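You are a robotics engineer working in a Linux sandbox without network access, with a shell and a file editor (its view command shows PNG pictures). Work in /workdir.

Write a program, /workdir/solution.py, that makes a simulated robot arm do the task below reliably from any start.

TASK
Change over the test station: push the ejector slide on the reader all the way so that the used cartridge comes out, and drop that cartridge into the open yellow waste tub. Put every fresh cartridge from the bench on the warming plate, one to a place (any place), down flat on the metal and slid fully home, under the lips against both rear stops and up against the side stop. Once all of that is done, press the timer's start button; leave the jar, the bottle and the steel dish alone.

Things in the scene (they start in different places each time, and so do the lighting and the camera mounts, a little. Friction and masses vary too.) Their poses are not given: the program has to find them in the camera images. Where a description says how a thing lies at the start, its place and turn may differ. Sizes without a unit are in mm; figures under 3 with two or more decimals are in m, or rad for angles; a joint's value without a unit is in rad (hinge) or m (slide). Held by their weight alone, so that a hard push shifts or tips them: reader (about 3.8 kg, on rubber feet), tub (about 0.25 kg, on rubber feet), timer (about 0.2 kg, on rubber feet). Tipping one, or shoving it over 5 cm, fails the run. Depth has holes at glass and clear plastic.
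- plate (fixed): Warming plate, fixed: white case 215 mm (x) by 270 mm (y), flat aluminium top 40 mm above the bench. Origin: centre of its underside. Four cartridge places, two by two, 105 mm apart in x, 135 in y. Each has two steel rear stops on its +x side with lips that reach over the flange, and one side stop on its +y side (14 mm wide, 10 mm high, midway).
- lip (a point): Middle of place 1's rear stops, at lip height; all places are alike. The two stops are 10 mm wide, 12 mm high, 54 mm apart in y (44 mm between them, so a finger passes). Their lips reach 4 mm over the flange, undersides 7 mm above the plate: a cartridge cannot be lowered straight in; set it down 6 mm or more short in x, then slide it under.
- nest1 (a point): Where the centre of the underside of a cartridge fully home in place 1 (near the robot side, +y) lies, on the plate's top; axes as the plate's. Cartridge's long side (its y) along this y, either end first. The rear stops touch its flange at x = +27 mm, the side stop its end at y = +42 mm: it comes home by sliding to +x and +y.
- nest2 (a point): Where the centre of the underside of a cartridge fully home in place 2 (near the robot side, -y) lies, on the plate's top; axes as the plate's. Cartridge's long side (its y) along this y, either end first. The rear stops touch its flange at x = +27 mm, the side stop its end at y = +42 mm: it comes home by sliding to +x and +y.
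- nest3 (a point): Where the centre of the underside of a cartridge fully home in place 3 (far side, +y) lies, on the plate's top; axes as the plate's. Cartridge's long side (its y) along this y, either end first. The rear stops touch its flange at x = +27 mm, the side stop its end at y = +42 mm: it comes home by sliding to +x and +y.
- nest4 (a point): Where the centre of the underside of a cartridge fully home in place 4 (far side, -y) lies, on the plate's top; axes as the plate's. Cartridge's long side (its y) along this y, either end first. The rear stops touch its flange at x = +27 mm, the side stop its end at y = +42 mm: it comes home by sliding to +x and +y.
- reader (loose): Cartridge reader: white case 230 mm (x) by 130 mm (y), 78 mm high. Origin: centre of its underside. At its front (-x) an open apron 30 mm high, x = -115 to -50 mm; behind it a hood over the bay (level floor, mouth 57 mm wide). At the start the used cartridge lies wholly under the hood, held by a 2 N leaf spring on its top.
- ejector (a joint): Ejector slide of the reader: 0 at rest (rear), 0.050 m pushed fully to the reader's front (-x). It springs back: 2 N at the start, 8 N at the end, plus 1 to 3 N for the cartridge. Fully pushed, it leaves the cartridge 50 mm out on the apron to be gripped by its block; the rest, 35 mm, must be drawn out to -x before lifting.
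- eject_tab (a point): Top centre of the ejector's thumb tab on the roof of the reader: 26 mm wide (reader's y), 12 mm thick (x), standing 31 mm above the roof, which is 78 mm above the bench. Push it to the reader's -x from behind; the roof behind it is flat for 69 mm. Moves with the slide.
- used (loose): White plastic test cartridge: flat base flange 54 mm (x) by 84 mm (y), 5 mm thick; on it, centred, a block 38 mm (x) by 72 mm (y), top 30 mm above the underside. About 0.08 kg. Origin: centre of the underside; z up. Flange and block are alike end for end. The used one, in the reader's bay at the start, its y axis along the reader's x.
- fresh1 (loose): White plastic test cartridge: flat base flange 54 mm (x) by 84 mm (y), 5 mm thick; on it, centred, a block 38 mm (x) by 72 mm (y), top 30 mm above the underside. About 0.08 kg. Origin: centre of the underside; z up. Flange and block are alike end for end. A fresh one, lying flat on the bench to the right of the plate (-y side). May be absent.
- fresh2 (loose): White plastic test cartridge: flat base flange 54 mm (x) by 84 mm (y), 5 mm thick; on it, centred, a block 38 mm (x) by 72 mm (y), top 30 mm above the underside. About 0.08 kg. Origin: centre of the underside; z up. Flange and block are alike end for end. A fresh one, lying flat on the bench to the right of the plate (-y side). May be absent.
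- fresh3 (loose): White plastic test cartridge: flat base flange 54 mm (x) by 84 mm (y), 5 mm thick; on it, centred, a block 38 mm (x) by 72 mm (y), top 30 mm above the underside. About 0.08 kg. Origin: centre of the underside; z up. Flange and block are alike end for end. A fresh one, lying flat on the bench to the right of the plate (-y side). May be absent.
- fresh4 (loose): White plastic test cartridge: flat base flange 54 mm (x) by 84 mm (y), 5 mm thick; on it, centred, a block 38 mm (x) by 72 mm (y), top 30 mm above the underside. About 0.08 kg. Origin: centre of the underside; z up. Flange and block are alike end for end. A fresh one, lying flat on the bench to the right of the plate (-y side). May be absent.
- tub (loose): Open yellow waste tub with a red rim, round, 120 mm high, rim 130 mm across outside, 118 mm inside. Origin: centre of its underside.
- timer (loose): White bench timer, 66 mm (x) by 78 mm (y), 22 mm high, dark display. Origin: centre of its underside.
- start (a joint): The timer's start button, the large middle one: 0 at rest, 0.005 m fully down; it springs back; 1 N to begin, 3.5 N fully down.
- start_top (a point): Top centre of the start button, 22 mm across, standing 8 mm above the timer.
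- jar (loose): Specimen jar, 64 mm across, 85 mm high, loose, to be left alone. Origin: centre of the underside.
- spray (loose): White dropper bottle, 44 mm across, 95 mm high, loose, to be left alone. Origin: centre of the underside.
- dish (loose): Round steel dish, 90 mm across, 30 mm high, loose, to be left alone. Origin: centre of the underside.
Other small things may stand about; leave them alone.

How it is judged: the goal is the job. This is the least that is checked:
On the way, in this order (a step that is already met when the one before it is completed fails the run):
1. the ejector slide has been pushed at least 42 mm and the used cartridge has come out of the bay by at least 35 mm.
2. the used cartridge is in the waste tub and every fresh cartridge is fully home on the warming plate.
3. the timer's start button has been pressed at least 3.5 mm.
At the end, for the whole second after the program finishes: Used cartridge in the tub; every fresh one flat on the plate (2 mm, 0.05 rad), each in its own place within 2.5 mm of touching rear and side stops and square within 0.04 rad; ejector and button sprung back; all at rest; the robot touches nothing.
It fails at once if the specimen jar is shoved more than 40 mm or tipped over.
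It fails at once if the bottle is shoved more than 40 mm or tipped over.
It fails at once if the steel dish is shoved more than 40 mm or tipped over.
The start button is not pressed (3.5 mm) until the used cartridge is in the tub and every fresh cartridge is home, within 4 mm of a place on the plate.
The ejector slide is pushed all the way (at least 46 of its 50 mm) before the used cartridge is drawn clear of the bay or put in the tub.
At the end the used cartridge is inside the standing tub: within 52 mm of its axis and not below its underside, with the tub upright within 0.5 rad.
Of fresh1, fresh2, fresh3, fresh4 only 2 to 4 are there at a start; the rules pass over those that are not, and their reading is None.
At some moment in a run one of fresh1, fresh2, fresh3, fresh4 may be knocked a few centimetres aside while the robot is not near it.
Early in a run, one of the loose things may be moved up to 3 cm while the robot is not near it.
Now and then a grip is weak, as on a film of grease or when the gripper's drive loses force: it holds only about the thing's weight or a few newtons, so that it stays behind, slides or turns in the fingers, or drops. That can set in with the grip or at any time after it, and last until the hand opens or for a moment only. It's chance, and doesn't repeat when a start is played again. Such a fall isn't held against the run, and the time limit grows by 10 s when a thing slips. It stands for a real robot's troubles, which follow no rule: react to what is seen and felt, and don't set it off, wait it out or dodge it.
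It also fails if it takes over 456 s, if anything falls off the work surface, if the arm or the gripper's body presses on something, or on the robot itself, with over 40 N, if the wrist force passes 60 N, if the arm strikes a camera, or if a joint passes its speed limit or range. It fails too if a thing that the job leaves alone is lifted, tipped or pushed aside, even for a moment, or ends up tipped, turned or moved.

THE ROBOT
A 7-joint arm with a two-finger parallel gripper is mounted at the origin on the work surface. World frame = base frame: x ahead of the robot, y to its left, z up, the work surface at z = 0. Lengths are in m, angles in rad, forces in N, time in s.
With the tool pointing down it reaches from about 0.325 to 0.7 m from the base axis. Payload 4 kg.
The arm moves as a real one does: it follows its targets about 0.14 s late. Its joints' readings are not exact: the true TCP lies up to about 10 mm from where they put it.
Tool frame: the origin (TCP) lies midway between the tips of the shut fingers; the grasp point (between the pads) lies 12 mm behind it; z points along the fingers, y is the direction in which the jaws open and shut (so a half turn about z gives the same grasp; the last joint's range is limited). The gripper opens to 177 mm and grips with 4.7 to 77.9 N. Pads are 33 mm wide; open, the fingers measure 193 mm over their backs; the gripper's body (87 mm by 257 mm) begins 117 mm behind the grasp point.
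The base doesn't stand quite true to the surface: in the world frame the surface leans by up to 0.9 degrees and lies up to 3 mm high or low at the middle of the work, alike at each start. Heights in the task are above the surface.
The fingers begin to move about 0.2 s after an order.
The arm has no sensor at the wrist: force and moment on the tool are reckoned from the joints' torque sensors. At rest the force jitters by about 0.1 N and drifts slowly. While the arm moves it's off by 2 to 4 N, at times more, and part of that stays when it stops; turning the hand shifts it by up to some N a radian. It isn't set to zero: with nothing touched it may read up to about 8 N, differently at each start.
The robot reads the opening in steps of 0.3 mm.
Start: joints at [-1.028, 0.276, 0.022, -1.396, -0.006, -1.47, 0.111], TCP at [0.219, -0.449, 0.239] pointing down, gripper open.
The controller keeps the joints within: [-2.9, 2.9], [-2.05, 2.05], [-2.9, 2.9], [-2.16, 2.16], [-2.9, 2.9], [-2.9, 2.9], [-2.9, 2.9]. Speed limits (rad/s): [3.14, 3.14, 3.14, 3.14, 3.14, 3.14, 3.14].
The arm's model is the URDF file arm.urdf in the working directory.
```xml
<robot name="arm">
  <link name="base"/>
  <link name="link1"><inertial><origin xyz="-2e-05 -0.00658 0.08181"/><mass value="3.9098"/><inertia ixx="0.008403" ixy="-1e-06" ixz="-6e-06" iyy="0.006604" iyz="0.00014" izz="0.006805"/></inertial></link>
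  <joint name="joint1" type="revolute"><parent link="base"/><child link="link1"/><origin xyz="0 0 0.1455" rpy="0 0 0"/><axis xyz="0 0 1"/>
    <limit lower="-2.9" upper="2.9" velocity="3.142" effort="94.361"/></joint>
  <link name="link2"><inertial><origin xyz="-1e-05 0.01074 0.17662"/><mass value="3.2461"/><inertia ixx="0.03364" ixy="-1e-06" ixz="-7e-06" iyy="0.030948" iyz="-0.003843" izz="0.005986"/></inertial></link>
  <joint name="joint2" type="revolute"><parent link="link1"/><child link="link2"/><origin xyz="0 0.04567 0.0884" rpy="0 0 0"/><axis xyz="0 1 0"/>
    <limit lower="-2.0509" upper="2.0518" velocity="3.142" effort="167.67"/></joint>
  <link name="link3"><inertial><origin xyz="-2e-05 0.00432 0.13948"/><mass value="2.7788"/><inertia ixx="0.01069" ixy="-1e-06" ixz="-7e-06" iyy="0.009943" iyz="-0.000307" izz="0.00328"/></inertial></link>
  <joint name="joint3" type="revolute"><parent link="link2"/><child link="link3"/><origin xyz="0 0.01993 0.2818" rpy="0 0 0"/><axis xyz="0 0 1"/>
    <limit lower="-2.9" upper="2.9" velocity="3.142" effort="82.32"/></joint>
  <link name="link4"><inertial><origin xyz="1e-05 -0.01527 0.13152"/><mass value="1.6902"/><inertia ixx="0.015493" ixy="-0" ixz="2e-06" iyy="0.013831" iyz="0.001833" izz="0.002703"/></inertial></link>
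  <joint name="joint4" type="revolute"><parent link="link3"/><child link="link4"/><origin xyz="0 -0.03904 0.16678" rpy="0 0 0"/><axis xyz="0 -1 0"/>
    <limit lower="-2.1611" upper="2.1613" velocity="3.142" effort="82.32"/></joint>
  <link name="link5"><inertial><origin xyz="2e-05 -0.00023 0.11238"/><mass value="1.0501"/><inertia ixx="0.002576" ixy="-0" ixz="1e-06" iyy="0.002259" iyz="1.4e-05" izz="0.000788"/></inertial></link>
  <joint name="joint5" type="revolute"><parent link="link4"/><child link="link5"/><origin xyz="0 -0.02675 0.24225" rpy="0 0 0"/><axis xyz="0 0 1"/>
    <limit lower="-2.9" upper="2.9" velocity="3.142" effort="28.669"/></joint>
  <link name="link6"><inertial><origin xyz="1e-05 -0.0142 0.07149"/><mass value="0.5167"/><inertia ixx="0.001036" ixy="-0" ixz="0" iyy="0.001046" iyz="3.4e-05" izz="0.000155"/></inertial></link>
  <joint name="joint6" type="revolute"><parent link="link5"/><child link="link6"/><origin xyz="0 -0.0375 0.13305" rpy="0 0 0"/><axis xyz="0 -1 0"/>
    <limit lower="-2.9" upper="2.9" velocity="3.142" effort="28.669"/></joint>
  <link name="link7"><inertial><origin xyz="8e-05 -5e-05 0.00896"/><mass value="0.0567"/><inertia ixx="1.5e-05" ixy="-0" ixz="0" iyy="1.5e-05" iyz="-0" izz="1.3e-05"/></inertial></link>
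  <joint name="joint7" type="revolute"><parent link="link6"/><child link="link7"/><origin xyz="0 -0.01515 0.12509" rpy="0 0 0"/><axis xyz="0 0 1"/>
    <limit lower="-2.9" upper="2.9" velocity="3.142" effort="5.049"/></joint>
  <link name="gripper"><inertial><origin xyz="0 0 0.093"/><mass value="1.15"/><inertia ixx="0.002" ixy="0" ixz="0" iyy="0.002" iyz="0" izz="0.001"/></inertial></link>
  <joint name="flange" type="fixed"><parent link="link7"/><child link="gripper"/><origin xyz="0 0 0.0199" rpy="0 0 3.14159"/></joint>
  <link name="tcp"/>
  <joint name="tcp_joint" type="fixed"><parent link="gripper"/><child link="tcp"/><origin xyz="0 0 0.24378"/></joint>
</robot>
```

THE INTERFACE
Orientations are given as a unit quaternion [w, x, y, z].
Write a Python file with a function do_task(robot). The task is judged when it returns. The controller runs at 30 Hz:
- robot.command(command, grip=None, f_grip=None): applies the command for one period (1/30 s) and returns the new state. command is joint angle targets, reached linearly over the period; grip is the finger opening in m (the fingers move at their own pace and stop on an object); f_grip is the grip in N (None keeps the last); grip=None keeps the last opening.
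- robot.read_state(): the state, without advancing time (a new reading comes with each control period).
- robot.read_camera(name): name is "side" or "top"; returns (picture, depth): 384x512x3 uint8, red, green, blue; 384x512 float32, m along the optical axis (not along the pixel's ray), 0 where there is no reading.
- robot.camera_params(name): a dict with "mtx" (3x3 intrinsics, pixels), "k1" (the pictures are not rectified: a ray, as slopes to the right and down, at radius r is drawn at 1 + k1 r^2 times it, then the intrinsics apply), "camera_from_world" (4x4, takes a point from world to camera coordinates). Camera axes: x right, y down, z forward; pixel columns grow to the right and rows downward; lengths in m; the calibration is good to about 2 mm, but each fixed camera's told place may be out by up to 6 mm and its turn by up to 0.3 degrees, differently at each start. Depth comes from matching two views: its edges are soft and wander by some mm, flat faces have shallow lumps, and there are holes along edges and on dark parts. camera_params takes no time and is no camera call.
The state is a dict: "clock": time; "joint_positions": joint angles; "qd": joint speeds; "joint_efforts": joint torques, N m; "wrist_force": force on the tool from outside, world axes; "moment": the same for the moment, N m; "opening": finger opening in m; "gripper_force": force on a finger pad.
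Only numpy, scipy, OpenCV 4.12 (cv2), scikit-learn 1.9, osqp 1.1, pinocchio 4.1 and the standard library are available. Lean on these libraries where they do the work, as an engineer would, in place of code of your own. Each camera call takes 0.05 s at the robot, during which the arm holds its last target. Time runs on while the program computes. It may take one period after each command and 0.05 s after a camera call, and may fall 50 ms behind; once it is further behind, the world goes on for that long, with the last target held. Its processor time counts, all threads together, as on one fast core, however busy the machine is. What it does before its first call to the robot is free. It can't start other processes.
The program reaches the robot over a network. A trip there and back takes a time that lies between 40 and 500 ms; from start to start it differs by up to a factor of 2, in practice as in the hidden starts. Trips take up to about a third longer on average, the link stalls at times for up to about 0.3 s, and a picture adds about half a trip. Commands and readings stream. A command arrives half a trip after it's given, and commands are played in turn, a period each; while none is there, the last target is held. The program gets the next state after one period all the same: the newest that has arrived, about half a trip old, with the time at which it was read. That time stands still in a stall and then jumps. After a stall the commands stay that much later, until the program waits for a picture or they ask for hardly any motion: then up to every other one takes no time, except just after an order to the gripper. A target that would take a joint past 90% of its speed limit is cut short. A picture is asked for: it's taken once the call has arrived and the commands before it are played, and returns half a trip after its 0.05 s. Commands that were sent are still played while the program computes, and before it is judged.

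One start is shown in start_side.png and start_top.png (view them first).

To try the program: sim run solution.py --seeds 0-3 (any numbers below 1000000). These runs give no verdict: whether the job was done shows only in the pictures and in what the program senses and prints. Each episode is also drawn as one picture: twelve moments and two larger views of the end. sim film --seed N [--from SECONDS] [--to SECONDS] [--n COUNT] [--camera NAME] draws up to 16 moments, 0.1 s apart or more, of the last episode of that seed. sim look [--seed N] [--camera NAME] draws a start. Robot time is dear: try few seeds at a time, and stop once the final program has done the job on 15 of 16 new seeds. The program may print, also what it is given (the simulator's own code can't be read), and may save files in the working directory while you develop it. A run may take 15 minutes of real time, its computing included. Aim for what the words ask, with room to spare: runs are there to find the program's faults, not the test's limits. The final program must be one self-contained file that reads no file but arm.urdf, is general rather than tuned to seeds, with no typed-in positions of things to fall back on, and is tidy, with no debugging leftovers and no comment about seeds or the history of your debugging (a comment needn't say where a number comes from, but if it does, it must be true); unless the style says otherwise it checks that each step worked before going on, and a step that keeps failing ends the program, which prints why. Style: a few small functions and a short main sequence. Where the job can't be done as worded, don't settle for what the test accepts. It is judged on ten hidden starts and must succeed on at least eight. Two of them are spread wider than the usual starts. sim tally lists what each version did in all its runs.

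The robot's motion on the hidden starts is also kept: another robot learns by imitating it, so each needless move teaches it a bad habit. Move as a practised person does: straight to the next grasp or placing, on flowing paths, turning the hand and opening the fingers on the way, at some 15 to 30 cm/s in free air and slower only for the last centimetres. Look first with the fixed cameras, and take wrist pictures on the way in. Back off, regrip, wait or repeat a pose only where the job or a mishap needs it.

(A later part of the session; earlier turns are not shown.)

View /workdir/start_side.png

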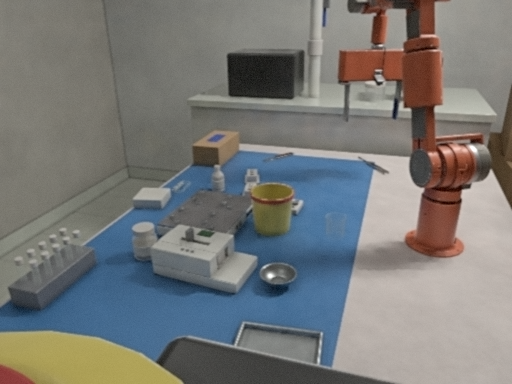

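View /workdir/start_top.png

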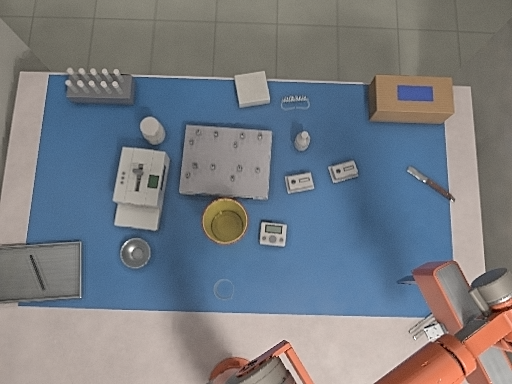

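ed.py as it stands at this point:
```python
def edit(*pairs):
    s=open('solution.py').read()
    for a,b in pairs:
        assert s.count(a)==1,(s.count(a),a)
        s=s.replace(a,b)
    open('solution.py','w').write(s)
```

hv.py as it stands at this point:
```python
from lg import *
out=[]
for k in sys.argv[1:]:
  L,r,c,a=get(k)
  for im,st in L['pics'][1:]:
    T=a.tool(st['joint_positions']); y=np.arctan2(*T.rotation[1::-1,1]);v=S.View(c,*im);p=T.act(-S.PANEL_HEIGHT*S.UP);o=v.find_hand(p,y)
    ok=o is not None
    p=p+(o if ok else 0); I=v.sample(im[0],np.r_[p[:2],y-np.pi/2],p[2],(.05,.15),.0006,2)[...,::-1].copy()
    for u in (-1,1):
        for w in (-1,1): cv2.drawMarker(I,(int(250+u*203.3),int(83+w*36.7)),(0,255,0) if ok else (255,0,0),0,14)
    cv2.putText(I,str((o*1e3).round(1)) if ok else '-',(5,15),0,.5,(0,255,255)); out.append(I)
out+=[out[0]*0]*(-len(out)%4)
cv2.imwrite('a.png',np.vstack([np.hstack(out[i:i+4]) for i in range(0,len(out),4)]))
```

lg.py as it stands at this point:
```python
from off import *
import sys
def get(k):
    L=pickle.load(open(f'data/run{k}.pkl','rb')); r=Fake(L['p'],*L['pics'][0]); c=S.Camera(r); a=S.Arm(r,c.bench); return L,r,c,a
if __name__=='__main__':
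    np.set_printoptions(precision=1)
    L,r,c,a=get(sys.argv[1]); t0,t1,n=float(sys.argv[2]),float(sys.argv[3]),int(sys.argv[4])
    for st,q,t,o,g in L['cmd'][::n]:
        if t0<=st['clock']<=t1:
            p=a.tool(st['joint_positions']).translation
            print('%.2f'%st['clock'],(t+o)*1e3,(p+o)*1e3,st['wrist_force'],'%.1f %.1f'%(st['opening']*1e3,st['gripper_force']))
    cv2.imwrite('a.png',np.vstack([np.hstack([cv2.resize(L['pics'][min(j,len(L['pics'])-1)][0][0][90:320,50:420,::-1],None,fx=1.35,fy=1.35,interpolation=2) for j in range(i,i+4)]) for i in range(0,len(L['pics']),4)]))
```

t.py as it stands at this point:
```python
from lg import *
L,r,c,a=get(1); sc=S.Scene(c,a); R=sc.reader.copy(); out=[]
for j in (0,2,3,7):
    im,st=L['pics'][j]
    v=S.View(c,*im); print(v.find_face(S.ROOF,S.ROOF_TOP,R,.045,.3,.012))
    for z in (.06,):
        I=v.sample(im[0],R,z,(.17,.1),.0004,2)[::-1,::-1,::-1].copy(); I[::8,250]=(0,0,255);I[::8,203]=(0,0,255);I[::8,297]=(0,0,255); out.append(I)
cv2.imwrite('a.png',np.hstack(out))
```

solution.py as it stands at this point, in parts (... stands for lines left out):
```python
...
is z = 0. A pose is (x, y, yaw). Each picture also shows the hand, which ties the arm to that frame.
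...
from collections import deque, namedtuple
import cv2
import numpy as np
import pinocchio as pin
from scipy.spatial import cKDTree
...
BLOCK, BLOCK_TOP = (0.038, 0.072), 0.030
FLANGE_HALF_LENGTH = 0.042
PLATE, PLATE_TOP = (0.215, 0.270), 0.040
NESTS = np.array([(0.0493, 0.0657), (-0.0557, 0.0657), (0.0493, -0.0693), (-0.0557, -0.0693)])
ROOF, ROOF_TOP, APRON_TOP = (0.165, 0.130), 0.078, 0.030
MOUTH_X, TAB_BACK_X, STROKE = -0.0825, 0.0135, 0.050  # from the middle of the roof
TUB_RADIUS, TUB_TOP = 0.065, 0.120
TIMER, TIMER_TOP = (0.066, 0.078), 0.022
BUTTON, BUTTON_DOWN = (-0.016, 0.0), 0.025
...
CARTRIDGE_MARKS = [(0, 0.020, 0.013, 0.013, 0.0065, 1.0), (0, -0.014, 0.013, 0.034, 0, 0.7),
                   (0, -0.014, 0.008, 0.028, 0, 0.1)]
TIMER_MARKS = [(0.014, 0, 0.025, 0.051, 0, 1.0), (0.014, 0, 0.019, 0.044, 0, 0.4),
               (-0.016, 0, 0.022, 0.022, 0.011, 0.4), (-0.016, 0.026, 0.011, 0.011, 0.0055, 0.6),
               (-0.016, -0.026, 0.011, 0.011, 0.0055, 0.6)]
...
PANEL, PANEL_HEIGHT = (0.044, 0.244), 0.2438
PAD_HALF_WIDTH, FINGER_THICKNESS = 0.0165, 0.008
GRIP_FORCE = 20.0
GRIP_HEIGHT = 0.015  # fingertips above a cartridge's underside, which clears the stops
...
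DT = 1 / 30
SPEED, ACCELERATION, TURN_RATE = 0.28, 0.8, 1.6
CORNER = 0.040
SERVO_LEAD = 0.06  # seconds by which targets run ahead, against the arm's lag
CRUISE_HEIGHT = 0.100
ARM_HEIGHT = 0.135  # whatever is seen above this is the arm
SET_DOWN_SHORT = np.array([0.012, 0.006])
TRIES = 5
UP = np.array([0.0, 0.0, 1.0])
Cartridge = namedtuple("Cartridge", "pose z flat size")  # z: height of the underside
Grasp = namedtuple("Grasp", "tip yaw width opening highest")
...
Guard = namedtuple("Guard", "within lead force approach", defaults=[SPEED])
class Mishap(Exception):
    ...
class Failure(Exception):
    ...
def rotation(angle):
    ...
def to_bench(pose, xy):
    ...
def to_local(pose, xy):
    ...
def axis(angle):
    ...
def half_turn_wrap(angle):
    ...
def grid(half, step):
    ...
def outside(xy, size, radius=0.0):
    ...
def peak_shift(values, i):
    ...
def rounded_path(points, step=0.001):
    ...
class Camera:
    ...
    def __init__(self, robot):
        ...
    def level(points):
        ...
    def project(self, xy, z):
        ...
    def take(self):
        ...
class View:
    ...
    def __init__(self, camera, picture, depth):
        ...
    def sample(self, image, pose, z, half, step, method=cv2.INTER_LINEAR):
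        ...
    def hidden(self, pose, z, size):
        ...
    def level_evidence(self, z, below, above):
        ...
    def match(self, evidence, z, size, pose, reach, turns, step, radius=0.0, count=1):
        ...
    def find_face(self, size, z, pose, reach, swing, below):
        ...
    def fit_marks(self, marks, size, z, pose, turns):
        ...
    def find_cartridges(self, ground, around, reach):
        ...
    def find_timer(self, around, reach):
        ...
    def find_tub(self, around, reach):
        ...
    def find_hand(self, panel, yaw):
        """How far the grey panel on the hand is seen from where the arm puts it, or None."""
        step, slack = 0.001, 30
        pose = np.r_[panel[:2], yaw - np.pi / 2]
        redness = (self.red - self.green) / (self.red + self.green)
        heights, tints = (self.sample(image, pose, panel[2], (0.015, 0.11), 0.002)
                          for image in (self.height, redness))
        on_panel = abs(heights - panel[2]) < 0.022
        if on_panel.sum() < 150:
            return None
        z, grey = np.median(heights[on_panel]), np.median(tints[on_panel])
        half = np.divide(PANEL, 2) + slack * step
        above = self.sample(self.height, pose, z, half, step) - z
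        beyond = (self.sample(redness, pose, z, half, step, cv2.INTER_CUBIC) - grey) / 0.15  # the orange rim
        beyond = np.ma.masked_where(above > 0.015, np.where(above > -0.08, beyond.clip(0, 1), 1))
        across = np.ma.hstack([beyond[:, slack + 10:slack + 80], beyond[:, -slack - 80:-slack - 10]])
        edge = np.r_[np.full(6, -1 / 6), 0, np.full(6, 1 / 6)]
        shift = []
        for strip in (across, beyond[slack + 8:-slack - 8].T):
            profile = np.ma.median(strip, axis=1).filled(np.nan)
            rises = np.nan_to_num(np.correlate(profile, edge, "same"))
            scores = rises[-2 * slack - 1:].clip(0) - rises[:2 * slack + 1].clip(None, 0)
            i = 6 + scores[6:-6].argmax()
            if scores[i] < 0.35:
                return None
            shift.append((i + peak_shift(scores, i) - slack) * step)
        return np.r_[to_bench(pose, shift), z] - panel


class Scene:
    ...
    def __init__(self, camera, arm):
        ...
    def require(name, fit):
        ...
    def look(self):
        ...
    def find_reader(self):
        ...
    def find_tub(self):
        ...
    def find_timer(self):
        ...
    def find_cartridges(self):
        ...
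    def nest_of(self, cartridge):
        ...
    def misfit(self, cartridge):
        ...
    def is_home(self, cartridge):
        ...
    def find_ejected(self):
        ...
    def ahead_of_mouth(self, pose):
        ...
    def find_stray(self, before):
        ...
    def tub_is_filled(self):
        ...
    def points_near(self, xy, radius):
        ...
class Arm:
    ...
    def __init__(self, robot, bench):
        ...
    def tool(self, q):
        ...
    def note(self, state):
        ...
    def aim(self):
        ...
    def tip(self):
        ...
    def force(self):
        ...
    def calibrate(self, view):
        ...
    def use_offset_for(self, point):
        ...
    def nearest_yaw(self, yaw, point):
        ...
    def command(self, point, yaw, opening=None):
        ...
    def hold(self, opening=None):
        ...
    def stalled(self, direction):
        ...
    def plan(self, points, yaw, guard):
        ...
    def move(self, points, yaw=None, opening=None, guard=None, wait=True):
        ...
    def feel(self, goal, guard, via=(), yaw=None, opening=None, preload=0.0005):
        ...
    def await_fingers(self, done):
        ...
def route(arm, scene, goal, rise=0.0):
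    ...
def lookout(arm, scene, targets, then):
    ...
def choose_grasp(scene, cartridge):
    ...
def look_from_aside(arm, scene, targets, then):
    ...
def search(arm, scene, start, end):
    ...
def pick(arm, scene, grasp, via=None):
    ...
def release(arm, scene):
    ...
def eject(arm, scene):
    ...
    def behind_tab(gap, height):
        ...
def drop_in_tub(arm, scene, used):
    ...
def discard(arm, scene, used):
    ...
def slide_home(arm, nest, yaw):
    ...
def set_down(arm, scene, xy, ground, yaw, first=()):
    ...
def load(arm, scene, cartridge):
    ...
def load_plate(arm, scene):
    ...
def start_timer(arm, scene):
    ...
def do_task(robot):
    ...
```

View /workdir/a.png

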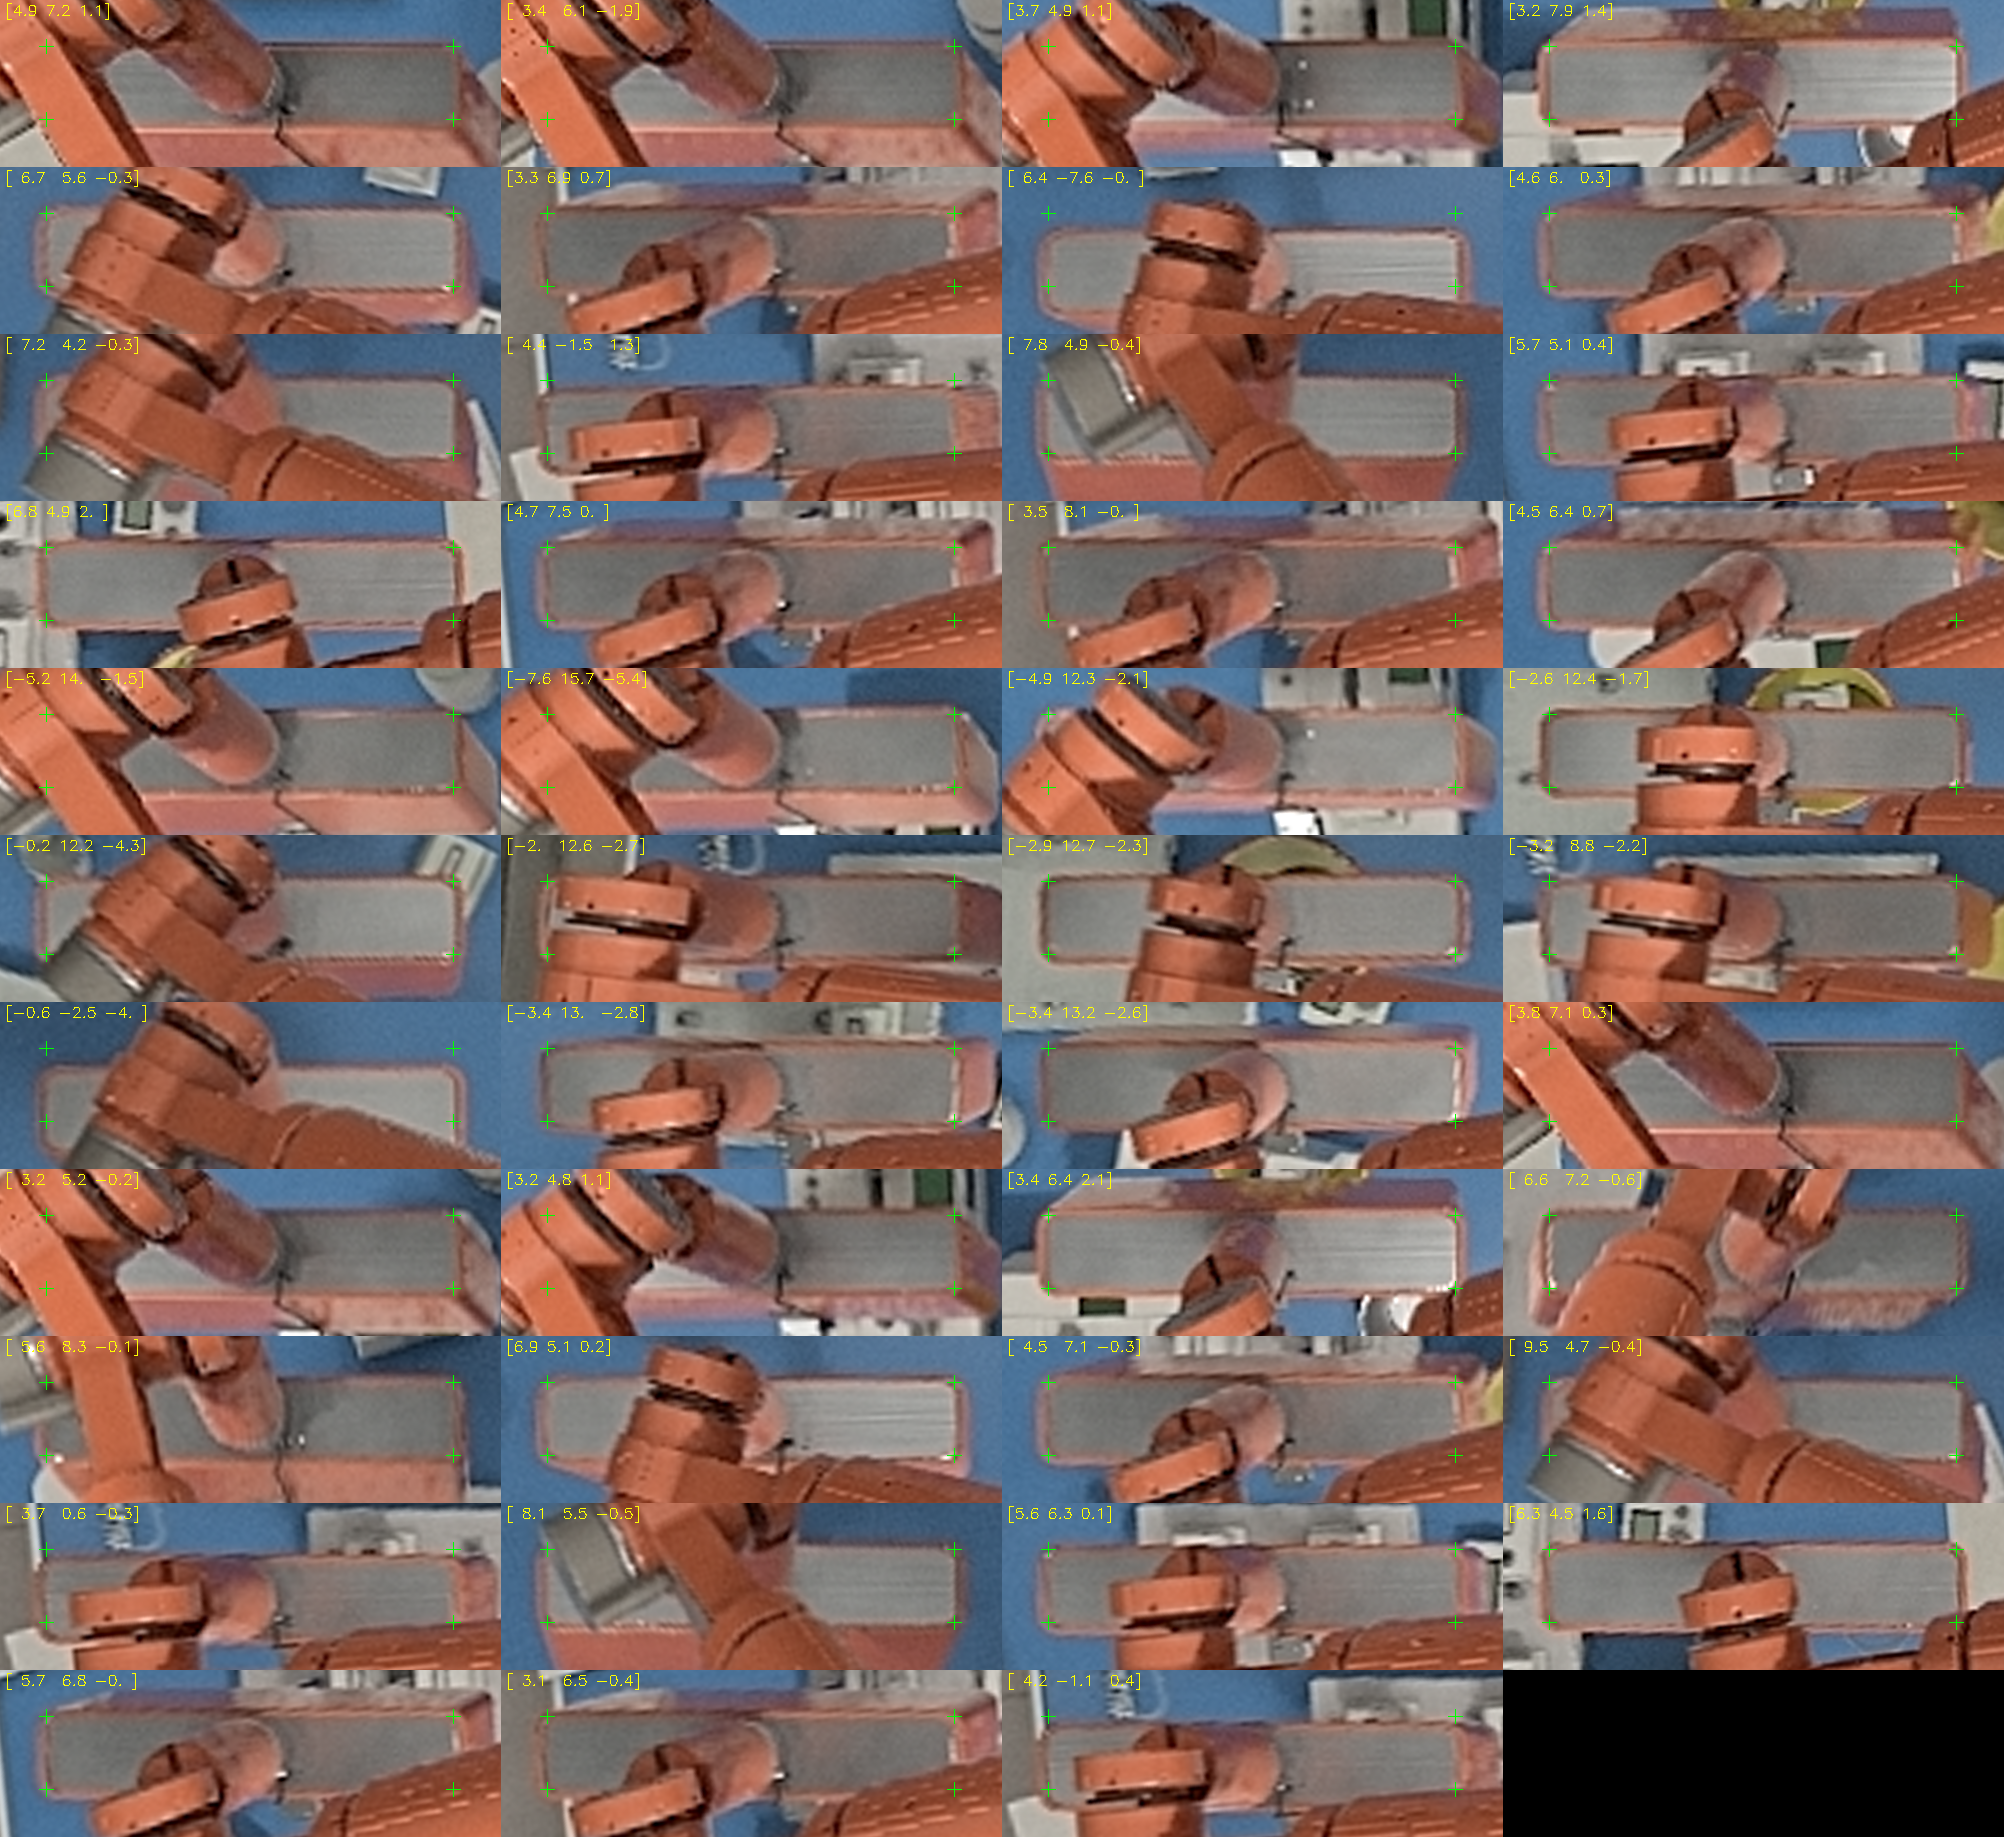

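```bash
cd /workdir; python - <<'E'
from ed import edit
edit(("np.where(above > -0.08, beyond.clip(0, 1), 1))","abs(beyond).clip(0, 1))"),
("np.r_[np.full(6, -1 / 6), 0, np.full(6, 1 / 6)]","np.r_[np.full(6, -1 / 6), 0, np.full(3, 1 / 3), np.zeros(3)]"),
('''            rises = np.nan_to_num(np.correlate(profile, edge, "same"))
            scores = rises[-2 * slack - 1:].clip(0) - rises[:2 * slack + 1].clip(None, 0)
''','''            high, low = (np.nan_to_num(np.correlate(profile, e, "same")).clip(0) for e in (edge, edge[::-1]))
            scores = high[-2 * slack - 1:] + low[:2 * slack + 1]
'''),("scores[i] < 0.35","scores[i] < 0.3"))
E
python hv.py 3 2 1
```

View /workdir/a.png

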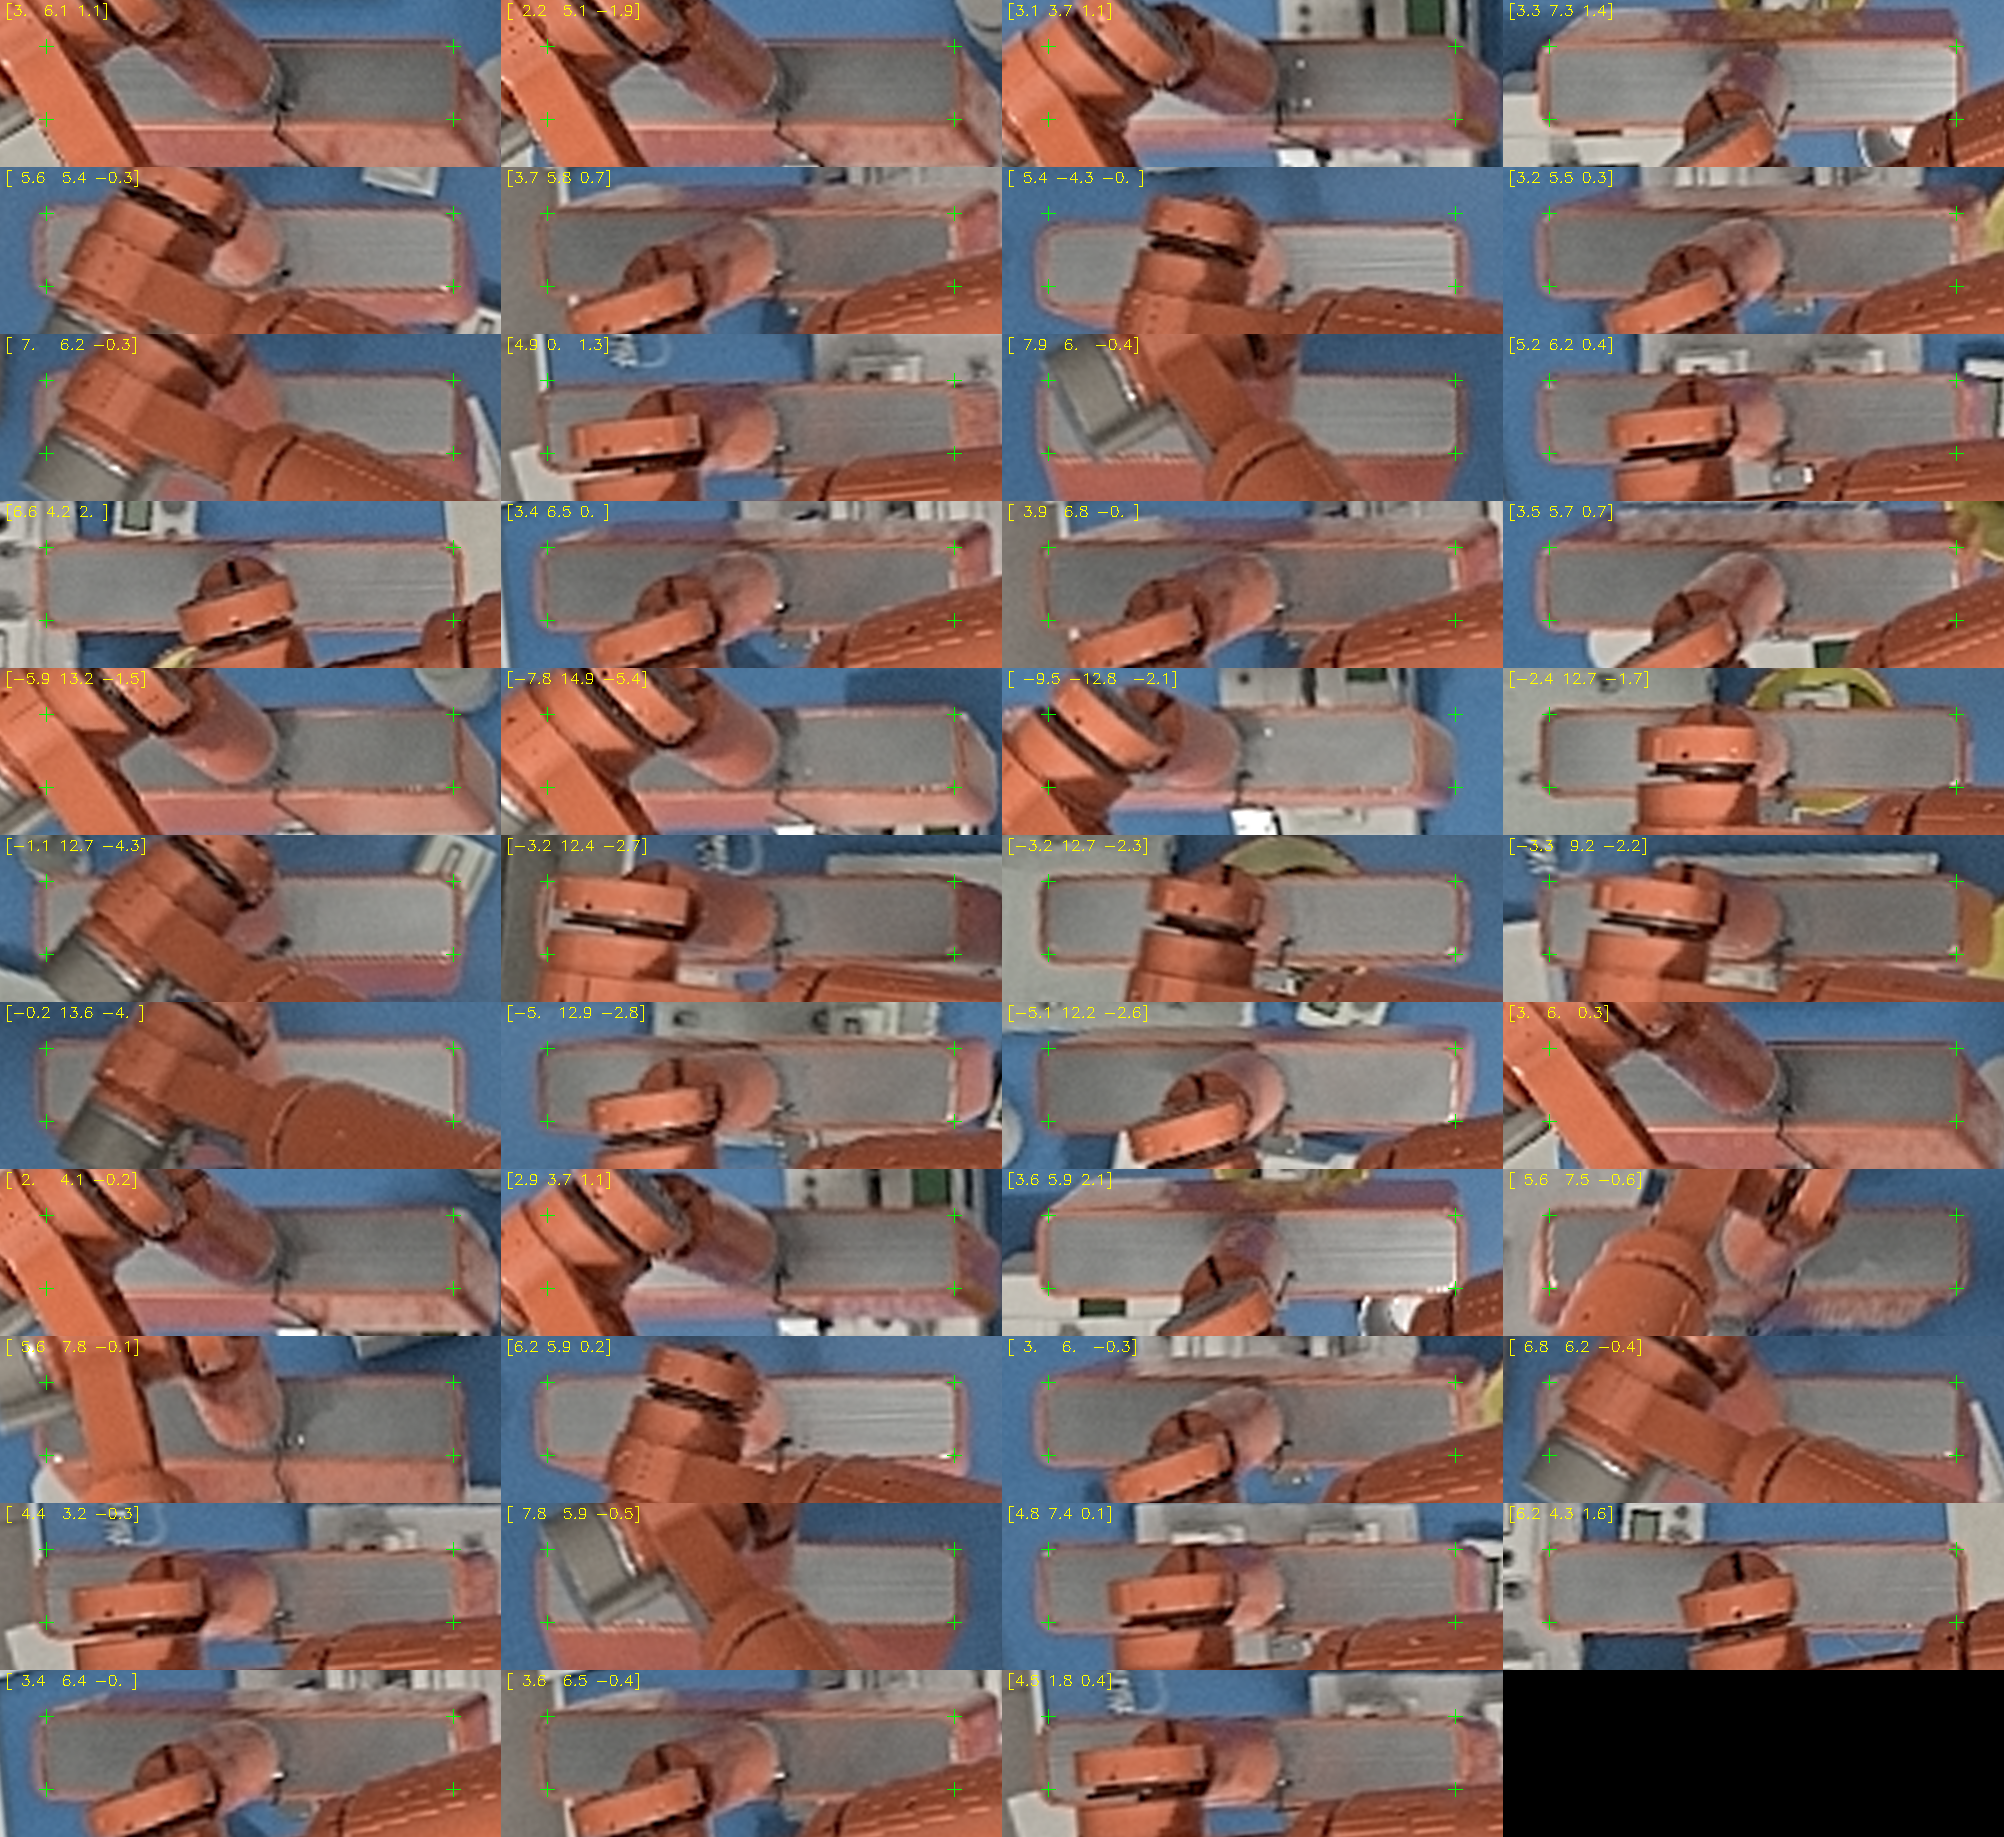

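```bash
cd /workdir; python - <<'E'
from ed import edit
edit(("        beyond = np.ma.masked_where(above > 0.015, ","""        covered = cv2.dilate((above > 0.015).astype(np.uint8), np.ones((13, 13))) > 0
        beyond = np.ma.masked_where(covered | (above < -0.035), """))
E
cat > t.py <<'E'
from lg import *
np.set_printoptions(precision=1)
for k in sys.argv[1:]:
  L,r,c,a=get(k); print(k)
  for im,st in L['pics']:
    T=a.tool(st['joint_positions']); y=np.arctan2(*T.rotation[1::-1,1]);v=S.View(c,*im);p=T.act(-S.PANEL_HEIGHT*S.UP);t=time.time();o=v.find_hand(p,y)
    print('  ',T.translation*1e3,o if o is None else o*1e3,round(np.linalg.norm(st['qd']),3),round(time.time()-t,3))
E
python t.py 1 2 3
```

```text
1
   [ 224.6 -447.8  239.6] [10.2  3.4 -0.5] 0.003 0.01
   [624.5 308.2 133.5] [3.1 6.  0.3] 0.083 0.009
   [559.3 304.7  94. ] [ 2.1  4.1 -0.2] 0.059 0.008
   [473.9 311.   45.3] [2.9 3.7 1.1] 0.008 0.008
   [403.9 145.6 136.7] [3.6 5.8 2.1] 0.063 0.008
   [ 572.8 -192.4   13.8] [ 5.4  7.5 -0.6] 0.009 0.008
   [680.   62.6  53.9] [ 5.4  7.5 -0.1] 0.036 0.008
   [ 456.6 -189.8   15.6] [6.2 5.8 0.2] 0.035 0.008
   [571.6  75.7  55.5] [ 3.2  5.8 -0.3] 0.019 0.008
   [ 549.4 -343.4   15.4] [ 6.3  6.2 -0.4] 0.005 0.008
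   [660.9 -72.2  54.8] [ 3.8 -2.3 -0.3] 0.021 0.009
   [ 451.4 -391.    15.1] [ 9.1  6.5 -0.5] 0.002 0.008
   [556.1 -64.   54.1] [4.9 7.6 0.1] 0.023 0.008
   [350.3 -11.8  99.4] [6.2 4.3 1.6] 0.015 0.008
   [634.2  71.5  55.2] [ 3.7  4.7 -0. ] 0.012 0.008
   [675.8  66.4  55.4] [ 4.   6.8 -0.4] 0.022 0.008
   [661.1 -70.7  55.4] [ 3.7 -4.2  0.4] 0.006 0.008
2
   [ 224.2 -447.   243.8] [ 3.3  8.7 -5.4] 0.001 0.009
   [583.7 269.3 133.8] [-5.8 13.2 -1.5] 0.013 0.008
   [538.8 260.2 116.6] [-7.5 14.8 -5.4] 0.035 0.009
   [443.2 270.3  49.3] [-6.1 11.8 -2.1] 0.008 0.009
   [454.3 -53.6 140.9] [-2.4 13.1 -1.7] 0.007 0.008
   [ 475.3 -214.5   16.8] [-1.  12.7 -4.3] 0.004 0.008
   [709.6 -76.9  55.9] [-3.1 11.5 -2.7] 0.553 0.008
   [450.6 -67.2  23.1] [-3.2 12.7 -2.3] 0.003 0.009
   [605.1 -81.2  57.7] [-3.1  7.7 -2.2] 0.259 0.008
   [ 399.2 -333.7   18.9] [-0.9  1.8 -4. ] 0.002 0.008
   [594.8  47.5  57.9] [-5.  12.8 -2.8] 0.192 0.008
   [469.6 103.5 102.9] [-5.1 12.  -2.6] 0.008 0.008
3
   [ 224.6 -447.8  239.6] [10.2  3.4 -0.5] 0.003 0.009
   [624.1 310.6 134.2] [3.  6.1 1.1] 0.02 0.009
   [576.1 306.9 115.1] [ 2.2  5.1 -1.9] 0.035 0.008
   [474.7 308.7  46.1] [3.4 3.7 1.1] 0.007 0.009
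   [404.2 153.8 137.6] [3.4 7.3 1.4] 0.019 0.009
   [ 574.2 -192.7   14.4] [ 5.6  5.4 -0.3] 0.006 0.009
   [677.4  70.6  54. ] [3.8 5.7 0.7] 0.263 0.009
   [ 456.5 -187.6   15.3] [ 6.1  5.6 -0. ] 0.002 0.009
   [572.1  78.9  55.5] [3.3 5.3 0.3] 0.038 0.009
   [ 549.5 -341.7   15.3] [ 6.6  2.  -0.3] 0.006 0.008
   [661.9 -64.9  54.6] [ 4.3 -6.3  1.3] 0.29 0.008
   [ 450.7 -390.3   15.4] [ 7.9  6.  -0.4] 0.003 0.008
   [556.9 -57.5  55.1] [5.2 5.9 0.4] 0.055 0.009
   [350.8  11.9  99.6] [6.6 4.2 2. ] 0.016 0.009
   [636.2  73.7  54.6] [3.6 5.8 0. ] 0.004 0.009
   [676.5  69.3  54.8] [ 4.   6.4 -0. ] 0.052 0.009
   [551.8 137.8  99.9] [3.8 5.5 0.7] 0.008 0.009
```

```bash
cd /workdir; cat > t2.py <<'E'
from lg import *
import inspect,textwrap
src=textwrap.dedent(inspect.getsource(S.View.find_hand)).replace("        high, low =","        if len(profile)<150: print(np.nan_to_num(profile*9,nan=-1).round().astype(int)); print(strip.count(1))\n        high, low =")
exec(src,S.__dict__)
np.set_printoptions(linewidth=450)
for k,j in ((3,10),(2,9),(3,9),(2,8)):
    L,r,c,a=get(k); im,st=L['pics'][j]
    T=a.tool(st['joint_positions']); y=np.arctan2(*T.rotation[1::-1,1]);v=S.View(c,*im);p=T.act(-S.PANEL_HEIGHT*S.UP);print(S.find_hand(v,p,y))
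E
python t2.py
```

```text
[ 9  9  9  9  9  9  9  9  9  9  9  9  9  9  9  9  9  9  9  9  9  9  9  9  9  1  1  1  2  3  4  5  6  6  5  4  3  3  2  1  0  1  1  1  2  2  2  2  1  1  1  1  1  1  1  1  1  1  1  1  1  1  1  1  1  1  1  1  1  0  0  1  1  2  2  2 -1 -1 -1 -1 -1 -1 -1 -1 -1 -1 -1 -1 -1 -1 -1 -1 -1 -1 -1 -1 -1 -1 -1 -1 -1 -1 -1 -1 -1]
[ 15  17  18  19  20  20  21  22  22  21  21  18  18  18  18  17  19  26  23  23  21  21  18  10   2  11  41  65  78  75  77  76  82  79  87  99 104 104 104 104 104 104 104 104 104 102 102 100  79  79  79  79  77  70  70  70  70  70  70  70  70  70  70  63  50  49  49  35  27  27  26  26  16   4   4   4   0   0   0   0   0   0   0   0   0   0   0   0   0   0   0   0   0   0   0   0   0   0   0   0   0   0   0   0   0]
[ 0.0043 -0.0063  0.0013]
[ 7  6  6  6  9  9  9  9  9  9  9  9  8 -1  9  9  8  8 -1  9 -1  9  9  9  9  8  9  9  9  9  9  8  7  5  4  2  1  2  3  4  4  4  3  3  2  2  1  1  0  0  0  1  1  1  1  1  1  1  1  1  1  1  1  1  1  1  1  1  1  1  1  1  1  1  1 -1 -1 -1 -1 -1 -1 -1 -1 -1 -1 -1 -1 -1 -1 -1 -1 -1 -1 -1 -1 -1 -1 -1 -1 -1 -1 -1 -1 -1 -1]
[ 1  1  1  1  3  9  7  9  1  1  1  1  1  0  2  2  2  2  0  2  0  1  1  3  4  2  7  2  4  4  9  9 17 38 51 55 55 52 65 81 81 83 84 83 83 83 82 82 82 81 80 80 74 70 70 70 70 70 70 67 67 65 51 50 34 28 20 11  8  7  4  4  4  1  1  0  0  0  0  0  0  0  0  0  0  0  0  0  0  0  0  0  0  0  0  0  0  0  0  0  0  0  0  0  0]
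[-0.0009  0.0018 -0.004 ]
[ 4  5  5  7  6 -1 -1 -1  8  7 -1 -1  9  7  6  9  7  8  7 -1 -1 -1 -1 -1 -1 -1  7  6  4  2  0  2  3  4  4  4  3  3  2  2  1  1  0  0  0  0  0  0  0  0  0  0  0  0  0  0  0  0  0  0  0  0  0  0  0  0  0  0  0  0  0  0  0  0  1  1  2  3  3  5  7  9  9 -1 -1 -1 -1 -1 -1 -1 -1 -1 -1 -1 -1 -1 -1 -1 -1 -1  9  9  9  9  9]
[ 4  1  2  1  1  0  0  0  1  1  0  0  1  4  4  4  4  2  2  0  0  0  0  0  0  0  6 16 30 30 34 37 54 68 70 70 70 70 70 70 70 70 70 70 70 70 70 70 70 70 70 70 70 70 70 70 70 60 60 60 60 60 60 60 60 41 38 37 35 29 27 27 22 21 21 21 16 13 12 11  6  5  5  0  0  0  0  0  0  0  0  0  0  0  0  0  0  0  0  0  1  1  1  2  4]
[ 0.0066  0.002  -0.0003]
[-1 -1 -1 -1  9  9  9  9  9  9  9  9  9  9  9  9  9  9  9  9  9  9  9  9  9  9  9  8  8  1  1  0  1  1  2  4  6  7  6  4  3  3  2  1  1  0  0  0  1  1  1  1  1  1  1  1  0  0  0  0  1  0  0  1  1  1  1  1  1  1  1  1  1  1  1  1  0  0  0  1  2  3  3  5  7  9  9  9  8 -1 -1 -1 -1 -1 -1 -1 -1 -1 -1 -1 -1 -1 -1 -1 -1]
[ 0  0  0  0  1  8  8  8  8  8 10 11 11 11  9  7  8  8  8  8  8 10  8  8  8  8  8  8  9 24 39 67 83 78 78 78 80 80 80 80 80 80 80 80 78 78 78 78 78 78 78 78 78 78 78 78 78 78 78 78 77 76 76 76 75 75 75 77 76 75 75 75 75 75 75 75 75 75 62 60 57 52 52 51 39 31 23 15 12  0  0  0  0  0  0  0  0  0  0  0  0  0  0  0  0]
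[-0.0031  0.0077 -0.0022]
```

```bash
cd /workdir; python - <<'E'
from ed import edit
edit(("abs(beyond).clip(0, 1)","beyond.clip(0, 1)"),("scores[i] < 0.3","scores[i] < 0.15"),
("profile = np.ma.median(strip, axis=1).filled(np.nan)","profile = np.where(strip.count(1) >= 10, np.ma.median(strip, axis=1).filled(0), np.nan)"))
E
python t.py 1 2 3
```

```text
1
   [ 224.6 -447.8  239.6] [10.2  3.4 -0.5] 0.003 0.01
   [624.5 308.2 133.5] [3.1 6.1 0.3] 0.083 0.01
   [559.3 304.7  94. ] [ 2.   4.1 -0.2] 0.059 0.009
   [473.9 311.   45.3] [2.9 3.7 1.1] 0.008 0.009
   [403.9 145.6 136.7] [3.6 5.8 2.1] 0.063 0.009
   [ 572.8 -192.4   13.8] [ 5.4  7.5 -0.6] 0.009 0.01
   [680.   62.6  53.9] [ 5.5  8.7 -0.1] 0.036 0.009
   [ 456.6 -189.8   15.6] [6.1 5.8 0.2] 0.035 0.009
   [571.6  75.7  55.5] [ 3.1  5.7 -0.3] 0.019 0.009
   [ 549.4 -343.4   15.4] [ 6.3  7.6 -0.4] 0.005 0.009
   [660.9 -72.2  54.8] [ 4.9  7.9 -0.3] 0.021 0.009
   [ 451.4 -391.    15.1] [ 7.9  6.  -0.5] 0.002 0.009
   [556.1 -64.   54.1] [4.8 7.6 0.1] 0.023 0.009
   [350.3 -11.8  99.4] [6.8 4.3 1.6] 0.015 0.009
   [634.2  71.5  55.2] [ 3.4  3.8 -0. ] 0.012 0.009
   [675.8  66.4  55.4] [ 3.6  4.7 -0.4] 0.022 0.009
   [661.1 -70.7  55.4] [4.7 6.6 0.4] 0.006 0.009
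2
   [ 224.2 -447.   243.8] [ 3.2  8.8 -5.4] 0.001 0.01
   [583.7 269.3 133.8] [-5.8 13.3 -1.5] 0.013 0.009
   [538.8 260.2 116.6] [-7.5 14.9 -5.4] 0.035 0.009
   [443.2 270.3  49.3] [-6.1 11.9 -2.1] 0.008 0.009
   [454.3 -53.6 140.9] [-2.5 13.1 -1.7] 0.007 0.009
   [ 475.3 -214.5   16.8] [-1.  12.8 -4.3] 0.004 0.009
   [709.6 -76.9  55.9] [-3.1 10.7 -2.7] 0.553 0.009
   [450.6 -67.2  23.1] [-3.2 12.7 -2.3] 0.003 0.01
   [605.1 -81.2  57.7] [-3.2  7.7 -2.2] 0.259 0.009
   [ 399.2 -333.7   18.9] [-0.2 13.4 -4. ] 0.002 0.009
   [594.8  47.5  57.9] [-5.1 12.9 -2.8] 0.192 0.009
   [469.6 103.5 102.9] [-2.9 12.2 -2.6] 0.008 0.009
3
   [ 224.6 -447.8  239.6] [10.2  3.4 -0.5] 0.003 0.01
   [624.1 310.6 134.2] [3.  6.2 1.1] 0.02 0.009
   [576.1 306.9 115.1] [ 2.2  5.1 -1.9] 0.035 0.01
   [474.7 308.7  46.1] [3.4 3.8 1.1] 0.007 0.01
   [404.2 153.8 137.6] [3.4 7.3 1.4] 0.019 0.01
   [ 574.2 -192.7   14.4] [ 6.2  5.5 -0.3] 0.006 0.009
   [677.4  70.6  54. ] [3.6 6.  0.7] 0.263 0.01
   [ 456.5 -187.6   15.3] [ 6.1  5.6 -0. ] 0.002 0.01
   [572.1  78.9  55.5] [3.1 5.1 0.3] 0.038 0.009
   [ 549.5 -341.7   15.3] [ 6.3  7.3 -0.3] 0.006 0.009
   [661.9 -64.9  54.6] [5.4 5.  1.3] 0.29 0.01
   [ 450.7 -390.3   15.4] [ 7.9  6.  -0.4] 0.003 0.009
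   [556.9 -57.5  55.1] [5.1 5.8 0.4] 0.055 0.009
   [350.8  11.9  99.6] [6.9 4.2 2. ] 0.016 0.01
   [636.2  73.7  54.6] [3.4 5.6 0. ] 0.004 0.01
   [676.5  69.3  54.8] [ 3.9  6.2 -0. ] 0.052 0.01
   [551.8 137.8  99.9] [3.8 5.5 0.7] 0.008 0.01
```

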